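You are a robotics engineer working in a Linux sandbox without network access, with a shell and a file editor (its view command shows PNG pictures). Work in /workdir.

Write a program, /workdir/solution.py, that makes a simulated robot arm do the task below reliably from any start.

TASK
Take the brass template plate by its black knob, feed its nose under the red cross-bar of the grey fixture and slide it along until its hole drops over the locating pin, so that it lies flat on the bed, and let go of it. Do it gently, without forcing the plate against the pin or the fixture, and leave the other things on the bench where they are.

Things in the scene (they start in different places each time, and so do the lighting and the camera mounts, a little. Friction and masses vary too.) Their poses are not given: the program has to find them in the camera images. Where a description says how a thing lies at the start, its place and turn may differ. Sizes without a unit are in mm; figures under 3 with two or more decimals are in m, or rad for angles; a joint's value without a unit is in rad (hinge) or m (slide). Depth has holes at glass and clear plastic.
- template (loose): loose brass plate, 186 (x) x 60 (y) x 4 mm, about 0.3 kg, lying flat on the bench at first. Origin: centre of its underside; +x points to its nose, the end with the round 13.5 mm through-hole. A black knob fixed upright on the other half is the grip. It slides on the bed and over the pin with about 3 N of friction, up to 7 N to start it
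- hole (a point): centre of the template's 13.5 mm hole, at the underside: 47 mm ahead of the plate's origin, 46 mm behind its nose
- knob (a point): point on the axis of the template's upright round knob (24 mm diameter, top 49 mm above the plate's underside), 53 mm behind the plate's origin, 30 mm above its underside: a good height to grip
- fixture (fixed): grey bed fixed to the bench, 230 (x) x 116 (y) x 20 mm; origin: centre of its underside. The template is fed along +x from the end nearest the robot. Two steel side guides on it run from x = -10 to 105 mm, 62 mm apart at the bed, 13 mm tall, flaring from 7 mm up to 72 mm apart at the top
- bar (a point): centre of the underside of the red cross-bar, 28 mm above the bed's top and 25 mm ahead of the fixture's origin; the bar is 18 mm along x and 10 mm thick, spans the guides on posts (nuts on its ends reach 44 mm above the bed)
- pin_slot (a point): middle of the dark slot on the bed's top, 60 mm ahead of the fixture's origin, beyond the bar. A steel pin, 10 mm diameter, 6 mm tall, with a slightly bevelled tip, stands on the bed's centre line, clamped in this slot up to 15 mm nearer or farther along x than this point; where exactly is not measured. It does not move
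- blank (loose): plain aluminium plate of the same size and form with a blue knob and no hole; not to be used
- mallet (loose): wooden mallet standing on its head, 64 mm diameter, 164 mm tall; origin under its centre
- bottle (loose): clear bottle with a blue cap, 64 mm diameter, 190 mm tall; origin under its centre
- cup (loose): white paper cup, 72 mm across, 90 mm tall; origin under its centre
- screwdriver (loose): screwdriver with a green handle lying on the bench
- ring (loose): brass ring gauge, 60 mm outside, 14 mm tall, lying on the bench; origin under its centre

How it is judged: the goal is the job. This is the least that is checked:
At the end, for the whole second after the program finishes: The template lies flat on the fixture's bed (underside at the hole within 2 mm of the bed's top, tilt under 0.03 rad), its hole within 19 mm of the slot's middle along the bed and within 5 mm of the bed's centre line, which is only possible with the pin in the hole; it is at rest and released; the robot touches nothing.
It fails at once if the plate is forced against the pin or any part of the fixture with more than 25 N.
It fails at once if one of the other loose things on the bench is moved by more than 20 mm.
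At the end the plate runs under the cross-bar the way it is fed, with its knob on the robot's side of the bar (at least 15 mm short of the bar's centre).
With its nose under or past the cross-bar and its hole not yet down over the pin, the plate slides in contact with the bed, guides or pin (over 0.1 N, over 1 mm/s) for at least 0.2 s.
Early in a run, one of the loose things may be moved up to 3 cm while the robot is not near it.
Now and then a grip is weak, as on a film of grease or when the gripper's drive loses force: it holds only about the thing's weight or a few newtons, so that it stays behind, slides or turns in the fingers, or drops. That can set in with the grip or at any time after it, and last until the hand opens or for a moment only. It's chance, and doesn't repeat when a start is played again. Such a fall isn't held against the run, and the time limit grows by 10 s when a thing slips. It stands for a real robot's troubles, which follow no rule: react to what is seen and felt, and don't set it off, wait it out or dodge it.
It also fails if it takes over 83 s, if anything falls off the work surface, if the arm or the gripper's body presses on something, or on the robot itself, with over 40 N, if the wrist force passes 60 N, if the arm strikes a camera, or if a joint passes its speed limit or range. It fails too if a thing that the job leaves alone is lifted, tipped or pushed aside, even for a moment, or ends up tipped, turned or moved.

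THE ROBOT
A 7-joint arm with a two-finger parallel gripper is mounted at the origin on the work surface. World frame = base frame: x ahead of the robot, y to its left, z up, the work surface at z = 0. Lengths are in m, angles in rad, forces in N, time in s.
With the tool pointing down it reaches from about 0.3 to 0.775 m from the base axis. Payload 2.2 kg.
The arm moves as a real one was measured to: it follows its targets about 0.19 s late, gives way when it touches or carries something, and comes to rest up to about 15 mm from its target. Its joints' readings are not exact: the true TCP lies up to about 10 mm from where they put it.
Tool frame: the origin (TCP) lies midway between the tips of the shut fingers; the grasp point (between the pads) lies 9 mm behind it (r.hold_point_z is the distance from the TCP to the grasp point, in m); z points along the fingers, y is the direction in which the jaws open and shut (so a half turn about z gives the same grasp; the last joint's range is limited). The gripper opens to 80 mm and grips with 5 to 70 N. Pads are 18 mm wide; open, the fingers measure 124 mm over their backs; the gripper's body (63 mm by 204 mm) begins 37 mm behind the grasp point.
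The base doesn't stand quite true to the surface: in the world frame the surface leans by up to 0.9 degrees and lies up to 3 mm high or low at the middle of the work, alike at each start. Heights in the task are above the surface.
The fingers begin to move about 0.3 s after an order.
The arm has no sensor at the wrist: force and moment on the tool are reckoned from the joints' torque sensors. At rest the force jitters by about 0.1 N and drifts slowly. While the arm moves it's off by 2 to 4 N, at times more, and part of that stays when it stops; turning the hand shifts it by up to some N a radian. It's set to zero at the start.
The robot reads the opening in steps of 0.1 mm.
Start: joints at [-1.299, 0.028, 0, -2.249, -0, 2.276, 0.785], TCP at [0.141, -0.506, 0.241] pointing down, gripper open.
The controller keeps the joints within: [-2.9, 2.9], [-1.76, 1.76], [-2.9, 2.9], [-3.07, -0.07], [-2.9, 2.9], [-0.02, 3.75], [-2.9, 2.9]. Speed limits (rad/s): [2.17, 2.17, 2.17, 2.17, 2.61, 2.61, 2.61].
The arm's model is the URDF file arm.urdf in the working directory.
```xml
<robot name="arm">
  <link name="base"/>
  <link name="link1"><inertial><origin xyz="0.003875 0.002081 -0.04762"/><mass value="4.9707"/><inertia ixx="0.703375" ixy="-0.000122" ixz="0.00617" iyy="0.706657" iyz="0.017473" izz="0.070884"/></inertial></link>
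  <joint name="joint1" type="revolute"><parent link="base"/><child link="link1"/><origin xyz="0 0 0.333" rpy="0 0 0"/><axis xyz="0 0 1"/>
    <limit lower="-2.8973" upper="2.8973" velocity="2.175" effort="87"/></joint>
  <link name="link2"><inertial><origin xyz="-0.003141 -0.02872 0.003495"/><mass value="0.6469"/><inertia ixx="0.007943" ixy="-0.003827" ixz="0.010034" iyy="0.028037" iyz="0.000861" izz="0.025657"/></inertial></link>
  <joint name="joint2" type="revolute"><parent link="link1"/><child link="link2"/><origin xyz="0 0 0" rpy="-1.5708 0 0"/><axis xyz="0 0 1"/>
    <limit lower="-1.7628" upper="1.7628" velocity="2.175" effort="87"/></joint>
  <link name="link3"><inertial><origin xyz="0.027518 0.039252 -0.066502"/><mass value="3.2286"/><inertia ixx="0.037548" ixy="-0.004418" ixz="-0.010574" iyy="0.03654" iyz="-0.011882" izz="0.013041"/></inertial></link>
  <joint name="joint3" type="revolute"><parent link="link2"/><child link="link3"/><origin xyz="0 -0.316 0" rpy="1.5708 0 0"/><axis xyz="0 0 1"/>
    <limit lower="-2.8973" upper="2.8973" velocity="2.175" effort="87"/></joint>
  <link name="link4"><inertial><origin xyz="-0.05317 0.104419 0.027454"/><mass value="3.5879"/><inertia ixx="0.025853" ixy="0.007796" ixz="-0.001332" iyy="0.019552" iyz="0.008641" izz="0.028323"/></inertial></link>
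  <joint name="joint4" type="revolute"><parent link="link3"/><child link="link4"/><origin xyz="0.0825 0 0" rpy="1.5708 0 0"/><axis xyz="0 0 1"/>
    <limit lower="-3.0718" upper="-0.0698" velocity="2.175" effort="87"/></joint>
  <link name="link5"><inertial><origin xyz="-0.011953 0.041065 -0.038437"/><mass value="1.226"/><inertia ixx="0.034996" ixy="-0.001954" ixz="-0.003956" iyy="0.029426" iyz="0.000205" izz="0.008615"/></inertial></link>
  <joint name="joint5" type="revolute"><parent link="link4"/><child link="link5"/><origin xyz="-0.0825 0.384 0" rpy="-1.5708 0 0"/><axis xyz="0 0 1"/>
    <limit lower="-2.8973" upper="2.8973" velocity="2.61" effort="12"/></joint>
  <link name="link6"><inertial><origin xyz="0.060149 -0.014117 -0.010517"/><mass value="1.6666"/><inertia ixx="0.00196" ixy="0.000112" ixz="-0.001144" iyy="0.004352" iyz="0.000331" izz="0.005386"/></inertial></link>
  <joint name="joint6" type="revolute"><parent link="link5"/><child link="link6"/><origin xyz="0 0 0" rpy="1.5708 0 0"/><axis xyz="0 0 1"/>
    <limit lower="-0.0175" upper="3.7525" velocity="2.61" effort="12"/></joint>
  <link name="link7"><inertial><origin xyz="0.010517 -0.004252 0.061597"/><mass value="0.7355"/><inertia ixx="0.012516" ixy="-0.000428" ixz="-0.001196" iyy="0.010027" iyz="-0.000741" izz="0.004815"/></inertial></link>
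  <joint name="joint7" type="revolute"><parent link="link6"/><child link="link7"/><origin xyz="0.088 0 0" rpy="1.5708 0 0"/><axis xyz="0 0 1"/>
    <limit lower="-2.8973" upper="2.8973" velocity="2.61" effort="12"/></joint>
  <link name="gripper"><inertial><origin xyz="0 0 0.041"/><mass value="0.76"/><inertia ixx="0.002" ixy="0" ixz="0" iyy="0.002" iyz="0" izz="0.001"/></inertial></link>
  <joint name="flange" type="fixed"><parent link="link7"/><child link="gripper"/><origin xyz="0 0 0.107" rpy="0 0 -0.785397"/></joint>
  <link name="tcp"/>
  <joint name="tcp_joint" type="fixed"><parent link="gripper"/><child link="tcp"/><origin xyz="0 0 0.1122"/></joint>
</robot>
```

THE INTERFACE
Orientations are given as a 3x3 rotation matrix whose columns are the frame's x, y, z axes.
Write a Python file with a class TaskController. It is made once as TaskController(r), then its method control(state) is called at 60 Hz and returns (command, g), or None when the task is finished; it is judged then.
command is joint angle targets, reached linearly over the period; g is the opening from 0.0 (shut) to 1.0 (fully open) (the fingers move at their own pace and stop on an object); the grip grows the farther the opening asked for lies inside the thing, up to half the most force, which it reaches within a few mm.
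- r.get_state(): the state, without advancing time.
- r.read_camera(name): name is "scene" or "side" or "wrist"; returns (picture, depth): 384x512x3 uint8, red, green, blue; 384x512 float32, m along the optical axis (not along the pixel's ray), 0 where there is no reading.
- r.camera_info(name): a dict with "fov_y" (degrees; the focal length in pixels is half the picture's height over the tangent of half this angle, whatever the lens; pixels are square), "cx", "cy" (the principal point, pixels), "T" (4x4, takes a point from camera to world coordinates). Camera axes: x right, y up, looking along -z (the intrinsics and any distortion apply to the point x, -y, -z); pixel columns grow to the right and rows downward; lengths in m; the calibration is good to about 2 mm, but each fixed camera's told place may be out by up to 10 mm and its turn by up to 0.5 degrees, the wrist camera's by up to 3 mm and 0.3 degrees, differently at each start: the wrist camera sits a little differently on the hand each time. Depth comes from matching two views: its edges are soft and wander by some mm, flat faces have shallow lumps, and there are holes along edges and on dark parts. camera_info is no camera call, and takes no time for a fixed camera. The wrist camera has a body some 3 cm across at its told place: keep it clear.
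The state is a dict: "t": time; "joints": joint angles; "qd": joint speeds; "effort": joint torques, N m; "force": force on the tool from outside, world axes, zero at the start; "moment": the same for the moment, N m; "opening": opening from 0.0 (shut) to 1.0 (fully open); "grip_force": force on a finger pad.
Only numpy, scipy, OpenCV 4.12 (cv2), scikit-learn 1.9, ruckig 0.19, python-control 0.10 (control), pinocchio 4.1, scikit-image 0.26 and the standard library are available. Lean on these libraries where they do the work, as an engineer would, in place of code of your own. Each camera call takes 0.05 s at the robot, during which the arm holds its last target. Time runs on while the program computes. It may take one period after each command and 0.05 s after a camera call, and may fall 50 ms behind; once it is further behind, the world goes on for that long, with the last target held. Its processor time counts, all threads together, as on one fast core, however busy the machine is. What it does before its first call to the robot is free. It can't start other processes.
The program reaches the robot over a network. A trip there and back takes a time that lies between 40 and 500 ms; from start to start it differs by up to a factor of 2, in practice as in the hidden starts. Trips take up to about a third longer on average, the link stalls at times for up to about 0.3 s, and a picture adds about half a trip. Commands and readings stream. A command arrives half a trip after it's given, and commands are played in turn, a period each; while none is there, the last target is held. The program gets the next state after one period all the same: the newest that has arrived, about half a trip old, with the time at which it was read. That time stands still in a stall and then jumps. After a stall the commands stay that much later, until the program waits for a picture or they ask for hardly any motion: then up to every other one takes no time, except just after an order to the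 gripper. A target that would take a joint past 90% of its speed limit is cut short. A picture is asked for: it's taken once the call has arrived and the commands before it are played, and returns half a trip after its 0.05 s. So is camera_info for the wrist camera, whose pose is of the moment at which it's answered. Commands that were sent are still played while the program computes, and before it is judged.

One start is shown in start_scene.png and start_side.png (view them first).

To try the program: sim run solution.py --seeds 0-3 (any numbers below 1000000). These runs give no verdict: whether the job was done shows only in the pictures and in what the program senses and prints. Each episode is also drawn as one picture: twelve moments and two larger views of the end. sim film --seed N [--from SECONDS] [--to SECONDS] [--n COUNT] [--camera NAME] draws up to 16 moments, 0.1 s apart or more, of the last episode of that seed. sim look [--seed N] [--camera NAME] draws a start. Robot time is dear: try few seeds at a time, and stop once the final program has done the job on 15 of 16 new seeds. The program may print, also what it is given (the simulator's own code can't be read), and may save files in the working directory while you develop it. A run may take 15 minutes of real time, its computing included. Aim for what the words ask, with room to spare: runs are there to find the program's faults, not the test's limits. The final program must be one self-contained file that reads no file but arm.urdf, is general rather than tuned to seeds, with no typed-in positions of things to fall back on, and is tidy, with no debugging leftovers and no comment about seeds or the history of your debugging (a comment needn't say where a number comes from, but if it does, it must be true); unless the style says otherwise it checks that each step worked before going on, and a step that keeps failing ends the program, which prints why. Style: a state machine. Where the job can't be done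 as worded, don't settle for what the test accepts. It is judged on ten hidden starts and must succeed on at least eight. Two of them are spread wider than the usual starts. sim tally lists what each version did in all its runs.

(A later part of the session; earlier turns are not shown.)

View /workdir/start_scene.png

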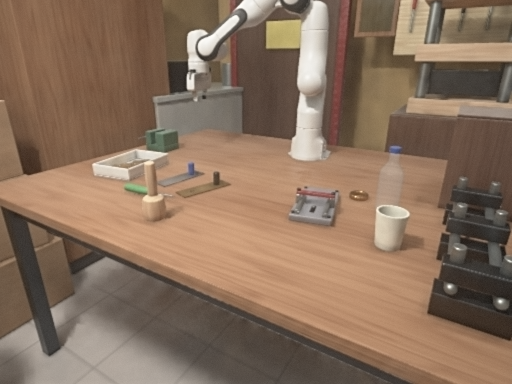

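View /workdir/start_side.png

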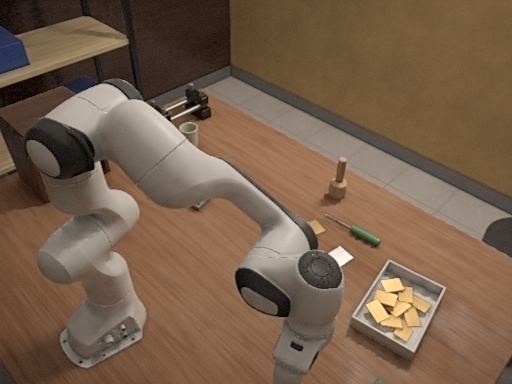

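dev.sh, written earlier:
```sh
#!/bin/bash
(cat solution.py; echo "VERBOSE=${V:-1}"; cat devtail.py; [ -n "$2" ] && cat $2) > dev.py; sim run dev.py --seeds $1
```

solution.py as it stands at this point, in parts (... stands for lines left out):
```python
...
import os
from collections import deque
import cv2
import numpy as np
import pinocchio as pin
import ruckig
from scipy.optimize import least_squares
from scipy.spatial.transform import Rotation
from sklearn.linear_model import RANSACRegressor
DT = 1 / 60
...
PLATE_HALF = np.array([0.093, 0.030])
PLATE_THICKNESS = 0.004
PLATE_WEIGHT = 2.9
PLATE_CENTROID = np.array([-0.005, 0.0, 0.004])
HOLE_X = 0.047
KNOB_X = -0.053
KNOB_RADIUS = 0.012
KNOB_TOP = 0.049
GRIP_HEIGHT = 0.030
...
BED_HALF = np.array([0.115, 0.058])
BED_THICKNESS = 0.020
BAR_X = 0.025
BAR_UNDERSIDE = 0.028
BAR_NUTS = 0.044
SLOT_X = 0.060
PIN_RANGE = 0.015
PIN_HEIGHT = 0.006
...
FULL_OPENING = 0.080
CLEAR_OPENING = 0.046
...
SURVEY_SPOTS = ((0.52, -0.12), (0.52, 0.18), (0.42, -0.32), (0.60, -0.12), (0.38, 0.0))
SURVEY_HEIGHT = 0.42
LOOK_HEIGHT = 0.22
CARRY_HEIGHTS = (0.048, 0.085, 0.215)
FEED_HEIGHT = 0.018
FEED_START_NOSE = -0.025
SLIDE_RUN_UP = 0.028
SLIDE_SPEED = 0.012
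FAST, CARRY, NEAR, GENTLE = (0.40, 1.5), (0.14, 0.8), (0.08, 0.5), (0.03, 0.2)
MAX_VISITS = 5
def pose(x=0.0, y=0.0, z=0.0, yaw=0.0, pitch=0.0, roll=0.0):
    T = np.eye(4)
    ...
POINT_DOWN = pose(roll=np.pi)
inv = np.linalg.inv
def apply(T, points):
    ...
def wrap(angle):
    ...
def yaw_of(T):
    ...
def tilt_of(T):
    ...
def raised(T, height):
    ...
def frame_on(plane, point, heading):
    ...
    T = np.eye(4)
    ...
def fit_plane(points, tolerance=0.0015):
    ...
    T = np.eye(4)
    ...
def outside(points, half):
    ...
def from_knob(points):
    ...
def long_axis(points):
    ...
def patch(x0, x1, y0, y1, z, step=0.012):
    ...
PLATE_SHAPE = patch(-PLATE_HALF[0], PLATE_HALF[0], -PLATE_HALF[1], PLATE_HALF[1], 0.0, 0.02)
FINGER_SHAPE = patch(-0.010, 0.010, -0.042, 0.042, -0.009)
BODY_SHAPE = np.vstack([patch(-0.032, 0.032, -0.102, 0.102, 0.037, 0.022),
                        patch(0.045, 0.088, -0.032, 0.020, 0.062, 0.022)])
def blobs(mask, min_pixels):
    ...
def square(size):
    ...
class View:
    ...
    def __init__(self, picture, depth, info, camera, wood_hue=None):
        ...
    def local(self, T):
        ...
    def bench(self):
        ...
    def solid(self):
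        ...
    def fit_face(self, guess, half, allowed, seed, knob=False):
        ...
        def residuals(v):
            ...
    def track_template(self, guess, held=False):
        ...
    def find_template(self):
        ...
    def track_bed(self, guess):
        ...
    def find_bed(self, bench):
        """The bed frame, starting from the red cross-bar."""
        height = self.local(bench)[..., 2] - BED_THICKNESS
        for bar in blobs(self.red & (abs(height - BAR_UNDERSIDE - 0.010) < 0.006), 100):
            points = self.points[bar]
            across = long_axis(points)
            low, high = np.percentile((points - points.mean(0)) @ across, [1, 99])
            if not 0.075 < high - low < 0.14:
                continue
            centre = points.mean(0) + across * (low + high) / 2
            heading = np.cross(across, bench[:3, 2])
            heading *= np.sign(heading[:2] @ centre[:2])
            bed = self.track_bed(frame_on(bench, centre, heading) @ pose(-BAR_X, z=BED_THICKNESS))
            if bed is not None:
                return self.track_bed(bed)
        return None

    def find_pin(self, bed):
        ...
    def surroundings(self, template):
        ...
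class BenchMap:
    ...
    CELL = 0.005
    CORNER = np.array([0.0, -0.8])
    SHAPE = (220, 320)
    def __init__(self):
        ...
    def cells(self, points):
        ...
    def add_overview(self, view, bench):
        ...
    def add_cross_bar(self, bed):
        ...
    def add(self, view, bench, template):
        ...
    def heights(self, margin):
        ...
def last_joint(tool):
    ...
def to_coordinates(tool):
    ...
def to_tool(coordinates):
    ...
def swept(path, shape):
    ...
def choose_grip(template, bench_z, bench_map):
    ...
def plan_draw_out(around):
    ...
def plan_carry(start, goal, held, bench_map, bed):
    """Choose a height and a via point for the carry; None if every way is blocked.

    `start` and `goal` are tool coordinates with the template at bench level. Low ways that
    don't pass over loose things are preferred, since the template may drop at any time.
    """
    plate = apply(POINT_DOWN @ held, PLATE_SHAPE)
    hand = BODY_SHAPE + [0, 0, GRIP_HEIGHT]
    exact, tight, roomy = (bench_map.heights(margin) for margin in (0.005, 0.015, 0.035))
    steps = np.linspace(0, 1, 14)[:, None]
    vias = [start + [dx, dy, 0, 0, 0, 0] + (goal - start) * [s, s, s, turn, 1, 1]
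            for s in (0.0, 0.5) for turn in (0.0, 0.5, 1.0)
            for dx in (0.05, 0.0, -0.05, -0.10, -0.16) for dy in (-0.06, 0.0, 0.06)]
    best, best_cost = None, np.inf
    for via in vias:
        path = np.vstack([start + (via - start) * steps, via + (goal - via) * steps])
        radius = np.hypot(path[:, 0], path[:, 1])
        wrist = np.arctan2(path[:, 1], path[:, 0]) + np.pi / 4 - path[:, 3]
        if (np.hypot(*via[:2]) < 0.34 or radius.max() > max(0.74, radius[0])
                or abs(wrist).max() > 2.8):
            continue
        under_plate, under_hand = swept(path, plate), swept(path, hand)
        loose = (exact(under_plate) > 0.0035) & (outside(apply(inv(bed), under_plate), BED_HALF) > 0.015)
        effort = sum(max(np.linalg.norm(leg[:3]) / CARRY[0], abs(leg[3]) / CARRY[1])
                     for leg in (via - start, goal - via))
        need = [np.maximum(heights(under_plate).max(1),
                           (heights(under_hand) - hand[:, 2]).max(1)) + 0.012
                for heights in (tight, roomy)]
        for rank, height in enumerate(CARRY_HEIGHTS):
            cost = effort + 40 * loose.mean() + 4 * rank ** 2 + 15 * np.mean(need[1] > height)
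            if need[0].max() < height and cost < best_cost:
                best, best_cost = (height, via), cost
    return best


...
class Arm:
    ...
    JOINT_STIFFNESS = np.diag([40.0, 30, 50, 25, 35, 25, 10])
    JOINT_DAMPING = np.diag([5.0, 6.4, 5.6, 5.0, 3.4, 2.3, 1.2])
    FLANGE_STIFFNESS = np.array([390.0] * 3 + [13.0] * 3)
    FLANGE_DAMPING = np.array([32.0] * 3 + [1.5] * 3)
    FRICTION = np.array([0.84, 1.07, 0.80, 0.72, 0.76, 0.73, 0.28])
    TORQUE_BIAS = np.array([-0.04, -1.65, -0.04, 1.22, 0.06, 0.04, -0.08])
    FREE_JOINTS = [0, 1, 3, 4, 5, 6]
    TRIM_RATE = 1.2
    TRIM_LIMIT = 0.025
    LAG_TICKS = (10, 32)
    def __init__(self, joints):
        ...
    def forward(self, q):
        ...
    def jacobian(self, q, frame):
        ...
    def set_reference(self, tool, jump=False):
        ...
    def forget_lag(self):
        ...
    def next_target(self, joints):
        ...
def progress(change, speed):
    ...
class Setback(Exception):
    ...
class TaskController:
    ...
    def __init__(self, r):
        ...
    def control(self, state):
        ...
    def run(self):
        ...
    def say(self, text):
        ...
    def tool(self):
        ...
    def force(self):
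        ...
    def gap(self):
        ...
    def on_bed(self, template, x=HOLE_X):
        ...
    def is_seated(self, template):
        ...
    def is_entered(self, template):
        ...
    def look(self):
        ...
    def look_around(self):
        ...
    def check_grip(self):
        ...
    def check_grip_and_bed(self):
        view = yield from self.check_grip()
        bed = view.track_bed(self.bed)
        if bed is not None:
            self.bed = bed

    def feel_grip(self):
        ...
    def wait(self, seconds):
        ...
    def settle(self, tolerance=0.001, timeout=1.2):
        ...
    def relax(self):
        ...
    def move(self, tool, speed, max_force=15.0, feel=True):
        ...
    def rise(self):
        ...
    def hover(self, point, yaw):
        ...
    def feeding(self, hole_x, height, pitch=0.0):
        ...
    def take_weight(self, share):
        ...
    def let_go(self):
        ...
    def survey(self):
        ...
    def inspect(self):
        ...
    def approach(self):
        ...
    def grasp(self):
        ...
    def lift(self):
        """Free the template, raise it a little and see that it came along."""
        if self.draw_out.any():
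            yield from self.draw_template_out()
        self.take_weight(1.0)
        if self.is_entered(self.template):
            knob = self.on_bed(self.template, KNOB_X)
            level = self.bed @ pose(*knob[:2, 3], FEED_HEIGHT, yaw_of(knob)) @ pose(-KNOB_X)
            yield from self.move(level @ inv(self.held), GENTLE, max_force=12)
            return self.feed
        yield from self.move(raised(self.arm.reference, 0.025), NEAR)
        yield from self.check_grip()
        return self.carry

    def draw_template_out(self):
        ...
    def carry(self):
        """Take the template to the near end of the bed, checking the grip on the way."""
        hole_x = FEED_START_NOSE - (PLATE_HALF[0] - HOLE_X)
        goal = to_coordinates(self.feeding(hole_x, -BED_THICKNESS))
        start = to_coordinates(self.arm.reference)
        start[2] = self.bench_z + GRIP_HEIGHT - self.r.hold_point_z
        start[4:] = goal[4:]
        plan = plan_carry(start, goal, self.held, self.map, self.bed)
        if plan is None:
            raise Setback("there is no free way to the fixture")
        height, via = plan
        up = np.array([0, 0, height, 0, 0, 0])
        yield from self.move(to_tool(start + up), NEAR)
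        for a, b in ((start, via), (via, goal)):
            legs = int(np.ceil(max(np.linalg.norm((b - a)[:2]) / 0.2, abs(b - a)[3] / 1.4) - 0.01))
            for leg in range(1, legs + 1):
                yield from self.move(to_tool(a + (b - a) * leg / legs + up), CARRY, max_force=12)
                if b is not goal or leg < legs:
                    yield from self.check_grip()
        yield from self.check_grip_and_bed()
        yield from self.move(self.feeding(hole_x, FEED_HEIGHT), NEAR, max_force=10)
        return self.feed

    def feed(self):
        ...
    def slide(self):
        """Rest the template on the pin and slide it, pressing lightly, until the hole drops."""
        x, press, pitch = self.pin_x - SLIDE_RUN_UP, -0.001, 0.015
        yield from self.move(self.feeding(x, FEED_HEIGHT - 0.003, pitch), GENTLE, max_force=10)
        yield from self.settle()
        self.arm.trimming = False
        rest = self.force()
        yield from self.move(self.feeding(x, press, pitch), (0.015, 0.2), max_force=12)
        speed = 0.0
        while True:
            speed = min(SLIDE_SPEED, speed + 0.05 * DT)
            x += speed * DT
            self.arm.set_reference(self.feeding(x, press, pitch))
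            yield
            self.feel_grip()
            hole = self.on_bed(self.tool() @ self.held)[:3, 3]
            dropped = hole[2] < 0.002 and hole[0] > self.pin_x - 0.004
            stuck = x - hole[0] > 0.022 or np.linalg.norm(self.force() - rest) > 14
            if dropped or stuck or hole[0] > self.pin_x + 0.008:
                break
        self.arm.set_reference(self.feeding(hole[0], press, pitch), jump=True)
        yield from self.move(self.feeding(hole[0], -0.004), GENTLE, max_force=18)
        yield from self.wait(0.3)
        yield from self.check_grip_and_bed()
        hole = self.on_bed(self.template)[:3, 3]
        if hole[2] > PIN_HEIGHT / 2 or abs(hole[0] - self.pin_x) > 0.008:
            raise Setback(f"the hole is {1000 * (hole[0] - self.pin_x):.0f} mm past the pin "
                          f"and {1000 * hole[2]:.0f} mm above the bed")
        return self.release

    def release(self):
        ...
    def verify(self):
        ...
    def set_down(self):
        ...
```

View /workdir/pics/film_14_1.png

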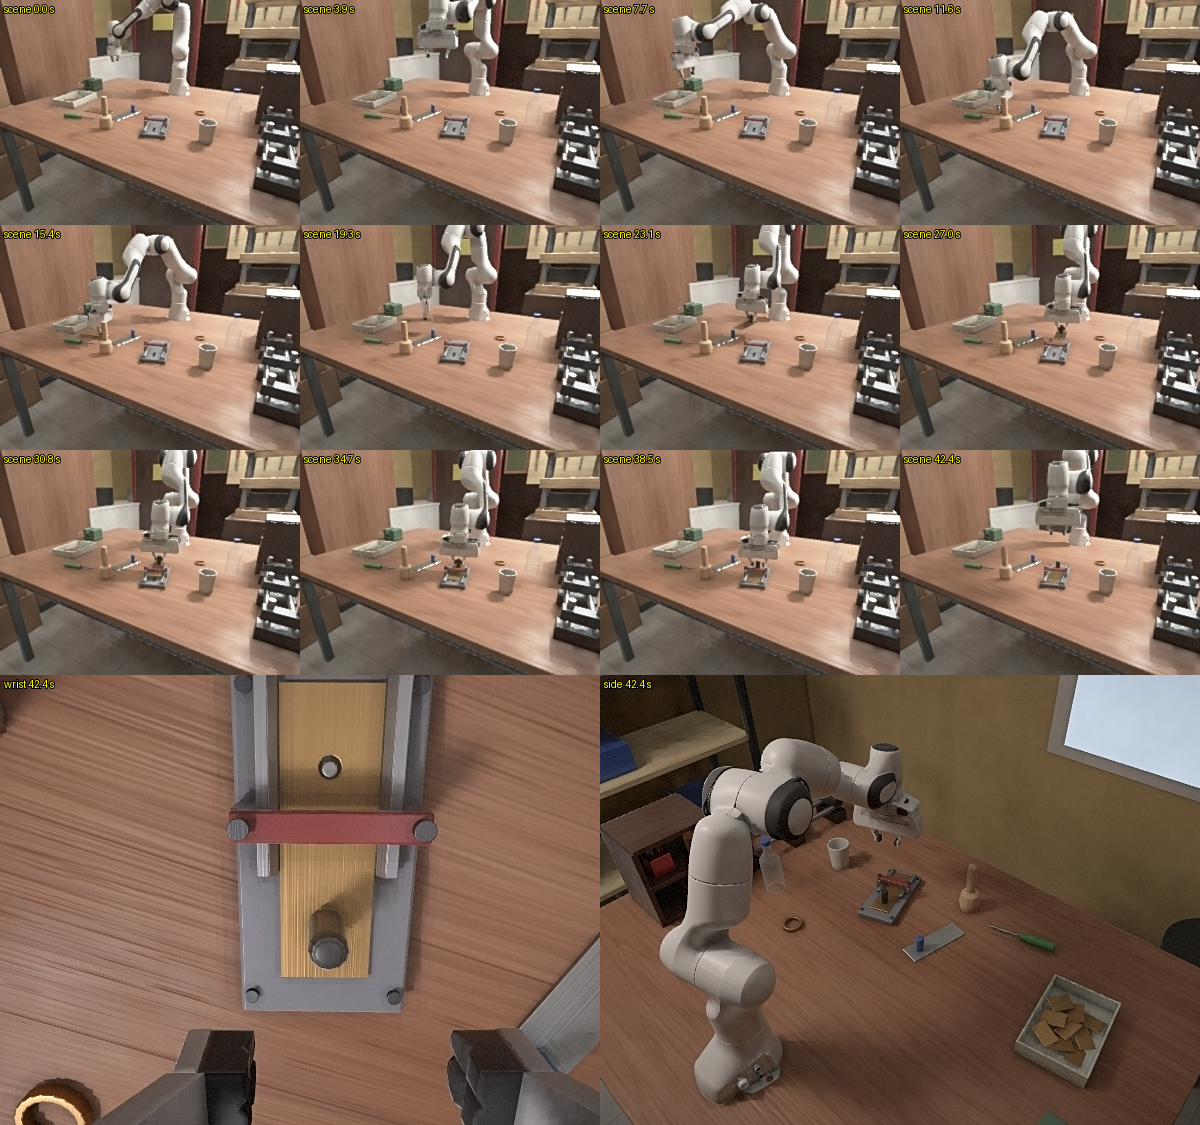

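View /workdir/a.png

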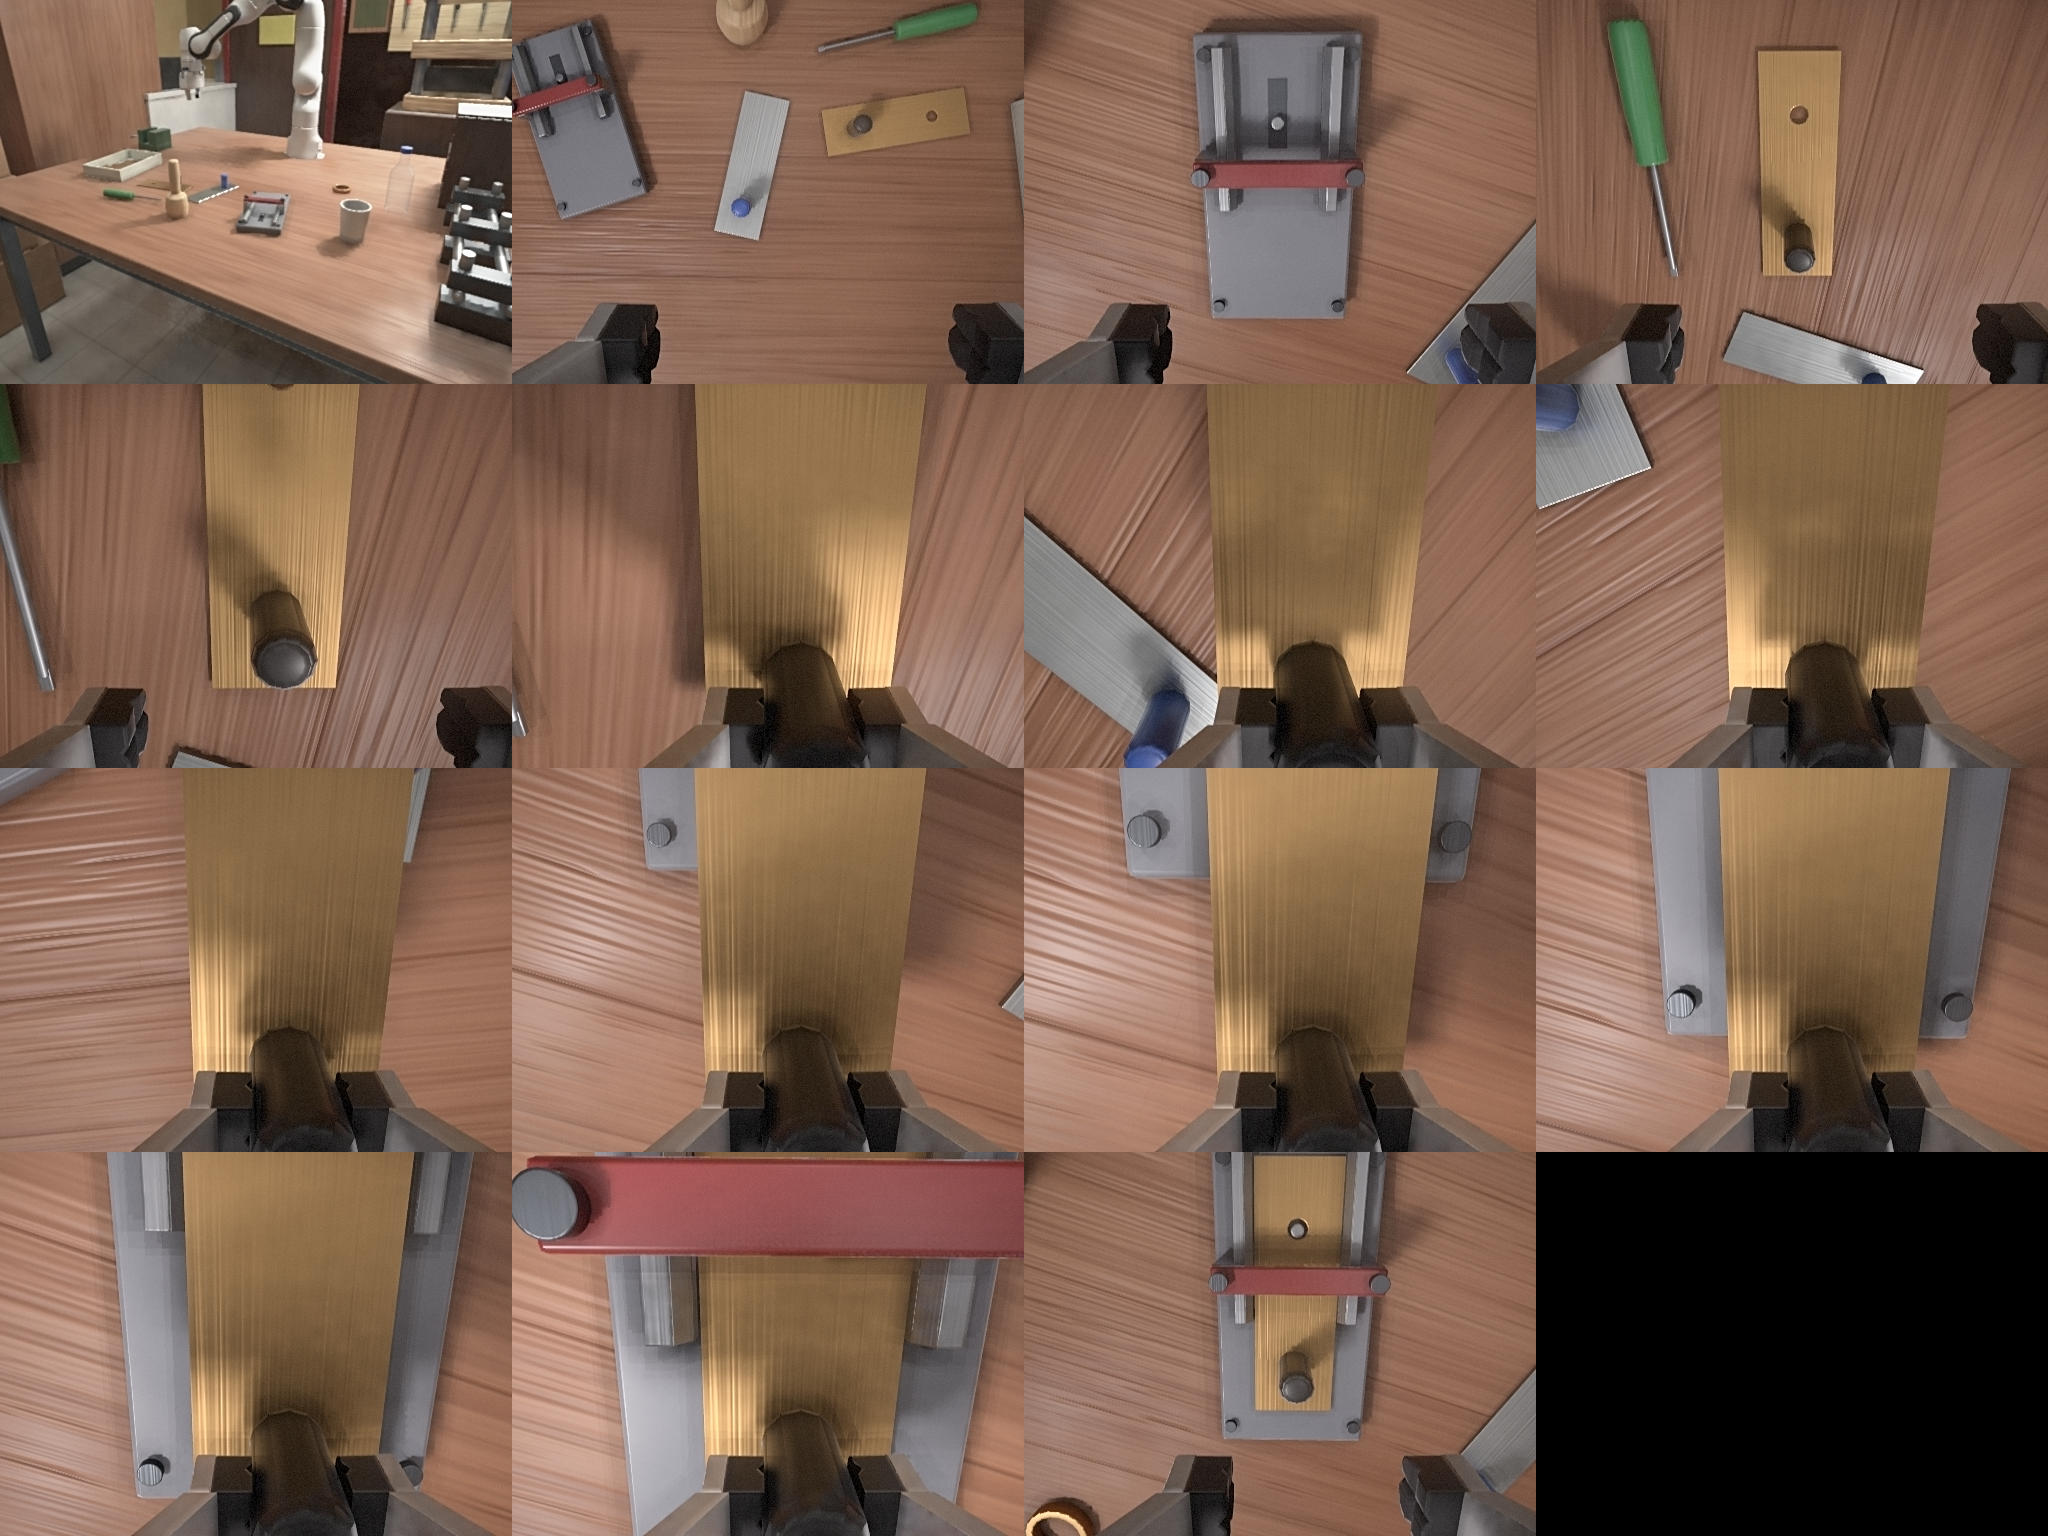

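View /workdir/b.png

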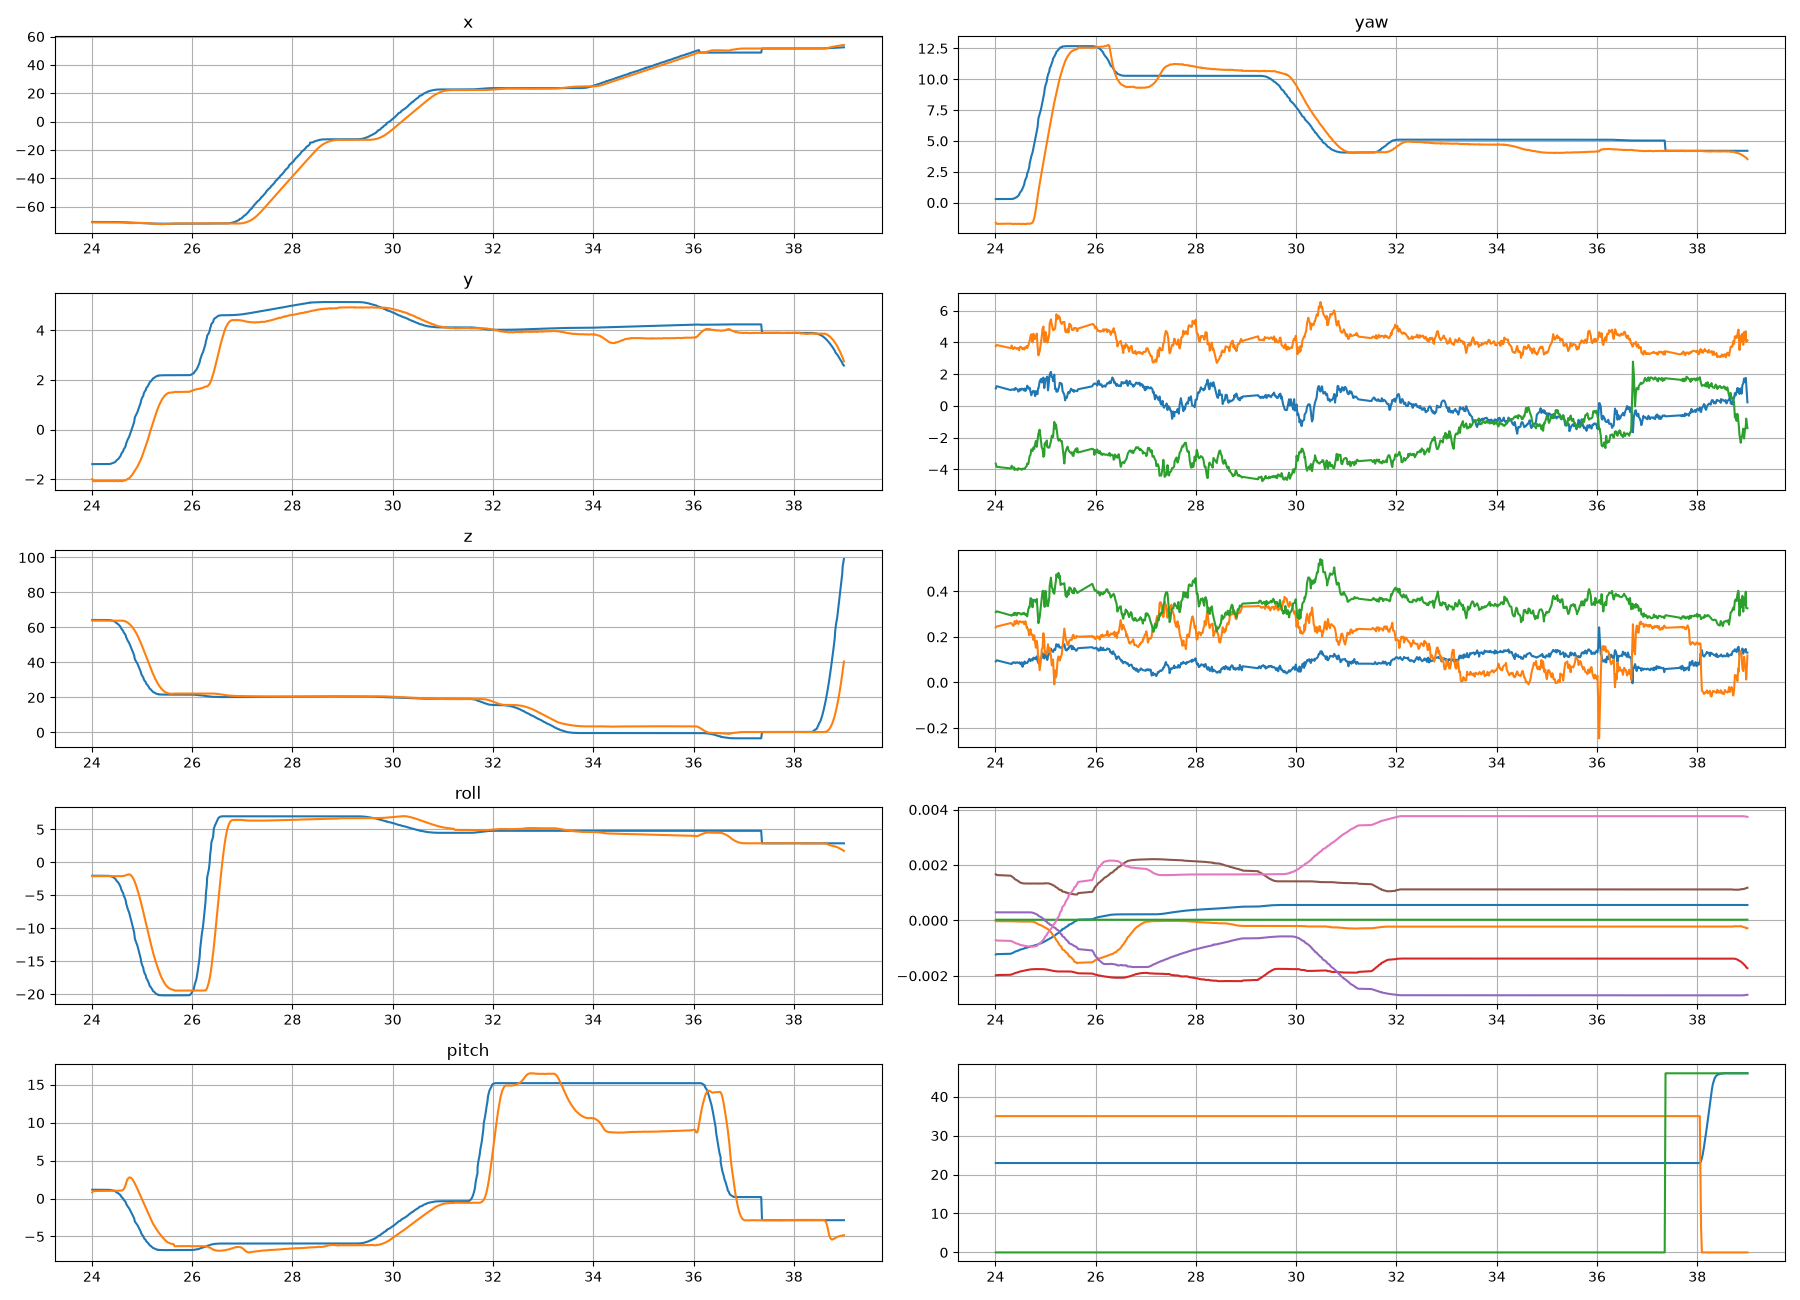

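```bash
cd /workdir; python - <<'EOF'
s=open('solution.py').read()
s=s.replace('''                if b is not goal or leg < legs:
                    yield from self.check_grip()
        yield from self.check_grip_and_bed()
''','''                yield from self.check_grip()
''')
s=s.replace('''        if bed is not None:
            self.bed = bed

    def feel''','''        if bed is not None and tilt_of(inv(self.bed) @ bed) < 0.025:
            self.bed = bed

    def feel''')
s=s.replace("SLIDE_RUN_UP, -0.001, 0.015","SLIDE_RUN_UP, -0.003, 0.015")
s=s.replace("        speed = 0.0\n        while True:","        speed, riding = 0.0, []\n        while True:")
s=s.replace('''            dropped = hole[2] < 0.002 and hole[0] > self.pin_x - 0.004
''','''            if hole[0] < self.pin_x - 0.006 or not riding:
                riding.append(hole[2])
            dropped = hole[0] > self.pin_x - 0.006 and hole[2] < np.median(riding[-30:]) - 0.002
''')
s=s.replace('''            for s in (0.0, 0.5) for turn in (0.0, 0.5, 1.0)
            for dx in (0.05, 0.0, -0.05, -0.10, -0.16) for dy in (-0.06, 0.0, 0.06)]''','''            for s in (0.0, 0.5, 1.0) for turn in (0.0, 0.35, 0.7, 1.0)
            for dx in (0.05, 0.0, -0.05, -0.10, -0.16) for dy in (-0.06, 0.0, 0.06)]''')
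open('solution.py','w').write(s)
EOF
./dev.sh 4-7
```

```text
seed 4: ran (44.79 s, 0.65 s of it while the program computed)
  peaks (forces smoothed over 0.04 s; joint_speed as a share of its limit): {'wrist_N': 4.4, 'joint_speed': 0.68}
  printed:
    [  0.1 s] survey
    [  3.0 s] inspect
    [  5.2 s] approach
    [  7.4 s] grasp
       turn 0.0 [ 672.9 -145.6    2.4  -11.5   18.6 1273.7]
    [ 13.9 s] lift
    [ 13.9 s] drawing the template out by 15 mm
       15.6 slip [ 1.2 -1.   0.8  1.1 -0.9 17. ] gap 23.0 grip 35.0 [ 6.6 -0.3 -0.9]
       17.1 slip [ 1.3 -1.   0.8 -0.6 24.6 18.5] gap 23.0 grip 35.0 [ 5.1  2.4 -3.8]
    [ 17.1 s] carry
       carry [ 643.6 -183.6   23.7 1278.4] [ 492.7   84.2   20.  -182.3] (0.048, array([ 408.1, -109.7,   21.8,  255.9]))
       20.1 slip [ 1.2 -1.   0.9 -1.5 24.9 18.3] gap 23.0 grip 35.0 [ 4.2  1.4 -3.1]
       22.2 slip [ 1.2 -1.   0.9 -1.  24.7 18.5] gap 23.0 grip 35.0 [ 4.3  0.5 -1.7]
       24.1 slip [ 1.2 -1.1  0.9 -1.  24.9 17.9] gap 23.0 grip 35.0 [ 2.3 -0.8 -3.9]
       25.9 slip [ 1.2 -1.2  0.9 -1.  25.  18.8] gap 23.0 grip 35.0 [ 3.1 -0.5 -3.5]
    [ 26.6 s] feed
       27.2 slip [ 1.2 -1.2  0.9 -1.  24.6 18.4] gap 23.0 grip 35.0 [ 1.8  1.  -2.4]
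            bed d [-4.6  4.3  4.6 11.  -3.4  4.4] hole [-66.3  -4.4  13.7 -11.7   4.5  -4.4] pin 62.3
       30.8 slip [ 1.2 -1.1  0.8 -1.1 24.7 18.1] gap 23.0 grip 35.0 [ 2.9  1.5 -4.9]
            bed d [ 1.3 -0.8 -1.6 -3.1  5.1  0.8] hole [-2.   0.4 19.4  2.5 -5.4 -1.7] pin 62.3
       33.2 slip [ 1.2 -1.1  0.8 -1.7 24.6 18. ] gap 23.0 grip 35.0 [ 1.1  0.9 -3.9]
            bed d [-0.  -0.6 -0.6 -1.5 -0.6 -1.7] hole [33.7  0.6 18.5  0.7  0.1  1.5] pin 62.3
    [ 33.2 s] slide
       40.0 slip [ 1.2 -1.1  0.9 -3.7 25.1 15.8] gap 23.1 grip 35.0 [-0.3  0.4  2.6]
            bed d [ 0.  -0.2 -0.7 -1.5 -0.2  0.9] hole [64.2  0.3 -0.1  1.2 -0.3 -3. ] pin 62.3
    [ 40.0 s] release
    [ 40.8 s] verify
    [ 43.2 s] done: the hole is 2.1 mm along and 1.5 mm across from the pin, -0.2 mm above the bed; tilt 0.003 rad
    log 71281
seed 5: ran (41.06 s, 0.62 s of it while the program computed)
  peaks (forces smoothed over 0.04 s; joint_speed as a share of its limit): {'wrist_N': 4.32, 'joint_speed': 0.44}
  printed:
    [  0.1 s] survey
    [  2.9 s] inspect
    [  5.0 s] approach
    [  7.6 s] grasp
       turn 0.30000000000000004 [  595.4  -183.3     3.1    19.1   -12.3 -2440.2]
    [ 13.9 s] lift
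       15.4 slip [-0.5 -1.8  0.5 -5.4 23.1  4.3] gap 23.1 grip 35.0 [ 0.6 -0.9 -2.7]
    [ 15.4 s] carry
       carry [  634.4  -144.3    24.4 -2134. ] [429.1 133.   22.1 239.4] (0.048, array([ 371.7,   -5.7,   23.3, -472.6]))
       18.6 slip [-0.5 -1.8  0.6 -5.7 23.9  4.5] gap 23.1 grip 35.0 [ 0.8 -1.1 -3. ]
       20.8 slip [-0.5 -1.8  0.6 -5.3 24.   5.5] gap 23.1 grip 35.0 [ 0.1 -2.2 -3.7]
       22.9 slip [-0.5 -1.8  0.6 -5.3 24.2  4.4] gap 23.1 grip 35.0 [-1.7 -3.  -3.5]
    [ 23.6 s] feed
       24.2 slip [-0.5 -1.8  0.6 -5.2 24.   4.6] gap 23.1 grip 35.0 [-1.  -4.2 -3. ]
            bed d [-4.9  5.6  5.3 12.  -9.3  7.2] hole [-66.1  -5.5  13.5 -11.6   9.8  -7.3] pin 45.7
       27.3 slip [-0.5 -1.8  0.6 -5.2 24.6  4.4] gap 23.1 grip 35.0 [-1.6 -1.2 -3.3]
            bed d [ 1.1 -1.  -1.9 -2.5 10.  -6.6] hole [-18.1   0.4  19.4   2.1  -9.9   5.4] pin 45.7
       29.7 slip [-0.5 -1.7  0.5 -5.7 23.9  3. ] gap 23.1 grip 35.0 [-1.4 -2.6 -3.5]
            bed d [ 0.5 -0.1 -0.7 -1.4 -0.4  4.7] hole [16.8 -0.3 18.7  0.7 -0.8 -6.3] pin 45.7
    [ 29.7 s] slide
       36.0 slip [-0.5 -1.9  0.5 -7.6 25.9  3.7] gap 23.1 grip 35.0 [-3.  -2.7  3.6]
            bed d [-0.  -0.1 -0.8 -1.6  0.7  0.4] hole [47.2  0.3 -0.   1.5 -0.9 -0. ] pin 45.7
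    [ 36.0 s] release
    [ 36.7 s] verify
    [ 39.5 s] done: the hole is 1.7 mm along and -0.1 mm across from the pin, -0.2 mm above the bed; tilt 0.001 rad
    log 45849
seed 6: ran (44.72 s, 0.61 s of it while the program computed)
  peaks (forces smoothed over 0.04 s; joint_speed as a share of its limit): {'wrist_N': 4.22, 'joint_speed': 0.5}
  printed:
    [  0.1 s] survey
    [  4.9 s] inspect
    [  6.7 s] approach
    [  9.0 s] grasp
       turn 0.0 [ 502.1 -224.2    7.4  -13.8  -14.3 -700. ]
    [ 15.6 s] lift
       17.0 slip [-1.2 -2.   0.4  1.7 26.2 15. ] gap 23.0 grip 35.0 [-1.   0.  -4.5]
    [ 17.0 s] carry
       carry [ 460.6 -185.5   28.7 -693. ] [430.4 195.3  25.5 -18.2] (0.048, array([ 300.6, -185.5,   28.7,  -18.2]))
       20.4 slip [-1.2 -1.9  0.5  2.2 26.7 14.3] gap 23.0 grip 35.0 [-2.6  0.  -2.1]
       22.4 slip [-1.2 -1.9  0.4  1.4 26.3 15.1] gap 23.0 grip 35.0 [-4.4  0.3 -3.5]
       24.4 slip [-1.2 -1.9  0.4  2.2 26.6 14.5] gap 23.0 grip 35.0 [-2.8 -2.2 -3.3]
       26.6 slip [-1.2 -2.   0.4  1.8 26.6 15.1] gap 23.0 grip 35.0 [-4.  -1.2 -4.2]
    [ 27.3 s] feed
       27.8 slip [-1.2 -2.   0.4  1.7 27.1 14.9] gap 23.0 grip 35.0 [-3.  -1.1 -1.7]
            bed d [-5.1  5.   4.2 12.2 -0.   6.9] hole [-65.9  -5.1  13.8 -13.1   1.7  -6.7] pin 74.1
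       31.6 slip [-1.2 -2.   0.4  2.3 27.6 14.9] gap 23.0 grip 35.0 [-5.3 -0.2 -2.6]
            bed d [ 1.6 -1.4 -1.5 -3.9  2.3 -1. ] hole [ 9.6  1.2 19.2  4.3 -2.1  0.6] pin 74.1
       33.9 slip [-1.2 -2.   0.4  2.  26.7 14.6] gap 23.0 grip 35.0 [-4.  -0.8 -2.5]
            bed d [ 0.  -0.5 -0.6 -2.  -1.  -0.2] hole [45.4  0.6 18.5  2.9  0.2 -0.4] pin 74.1
    [ 33.9 s] slide
       40.1 slip [-1.2 -2.2  0.4  1.6 27.5 11. ] gap 23.0 grip 35.0 [-7.8 -1.5  4.2]
            bed d [ 0.  -0.1 -0.6 -1.9 -1.6  0.1] hole [75.2  0.2 -0.2  2.5  1.3 -2.8] pin 74.1
    [ 40.1 s] release
    [ 40.9 s] verify
    [ 43.2 s] done: the hole is 0.9 mm along and -0.8 mm across from the pin, -0.2 mm above the bed; tilt 0.004 rad
    log 37684
seed 7: ran (51.2 s, 0.71 s of it while the program computed)
  peaks (forces smoothed over 0.04 s; joint_speed as a share of its limit): {'wrist_N': 13.95, 'joint_speed': 0.74}
  printed:
    [  0.1 s] survey
    [  2.8 s] inspect
    [  4.8 s] approach
    [  6.8 s] grasp
       turn 0.0 [ 543.3 -232.3    5.9  -14.4   19.  1117.4]
    [ 13.3 s] lift
       14.7 slip [-0.  0.  0. -0.  0.  0.] gap 0.4 grip 0.0 [-2.6 -1.7 -0.5]
    [ 14.7 s] lift failed: the knob is not between the fingers
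    [ 14.7 s] set_down
    [ 15.9 s] approach
    [ 18.5 s] grasp
       turn 0.0 [ 545.2 -233.8    6.4  -13.6   20.1 1149.8]
    [ 24.0 s] lift
       25.4 slip [ 1.1  0.   0.1 -0.4 23.7 10.3] gap 23.0 grip 35.0 [-1.8 -1.6 -2.5]
    [ 25.4 s] carry
       carry [ 521.7 -278.4   27.7 1156.1] [435.5 108.8  24.8 -94.9] (0.048, array([435.5,  48.8,  24.8, 718.2]))
       28.8 slip [ 1.  -0.1  0.1 -0.4 24.6 13.2] gap 23.0 grip 35.0 [-2.1 -0.6 -2.9]
       31.1 slip [ 1.  -0.1  0.1 -0.8 24.8 12.9] gap 23.0 grip 35.0 [-3.5  0.9 -3.3]
       33.2 slip [ 1.  -0.1  0.2 -0.6 24.9 11.3] gap 23.0 grip 35.0 [-1.1 -0.7 -3.4]
    [ 33.9 s] feed
       34.4 slip [ 1.  -0.1  0.1 -0.9 24.4 11.8] gap 23.0 grip 35.0 [-1.2 -0.5 -2.1]
            bed d [-4.9  5.9  3.8 11.7 -1.2  6.9] hole [-66.   -5.8  14.4 -12.6   2.1  -5.9] pin 53.3
       37.7 slip [ 1.  -0.1  0.1 -0.6 25.  10.8] gap 23.0 grip 35.0 [-1.5 -0.1 -3.4]
            bed d [ 1.4 -1.2 -1.1 -2.4  2.9 -2.3] hole [-10.7   0.6  18.9   2.4  -2.9   0.3] pin 53.3
       40.0 slip [ 1.  -0.1  0.1 -0.9 24.3 10.2] gap 23.0 grip 35.0 [-2.7  0.7 -3.1]
            bed d [ 0.  -0.5 -0.6 -2.  -0.3 -0. ] hole [24.8  0.  18.5  1.5 -0.7 -1.1] pin 53.3
    [ 40.0 s] slide
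       46.4 slip [ 0.9 -0.   0.1 -3.3 25.7  8.1] gap 23.0 grip 35.0 [-4.6  1.4  3.2]
            bed d [ 0.  -0.3 -0.6 -0.8 -0.7  0.4] hole [55.1  0.1 -0.   0.2 -0.3 -2.4] pin 53.3
    [ 46.4 s] release
    [ 47.2 s] verify
    [ 49.6 s] done: the hole is 2.0 mm along and 0.1 mm across from the pin, -0.1 mm above the bed; tilt 0.003 rad
    log 72707
seed 4 drawn, picture: /workdir/pics/film_18_4.png
seed 5 drawn, picture: /workdir/pics/film_18_5.png
seed 6 drawn, picture: /workdir/pics/film_18_6.png
seed 7 drawn, picture: /workdir/pics/film_18_7.png
4 run
```

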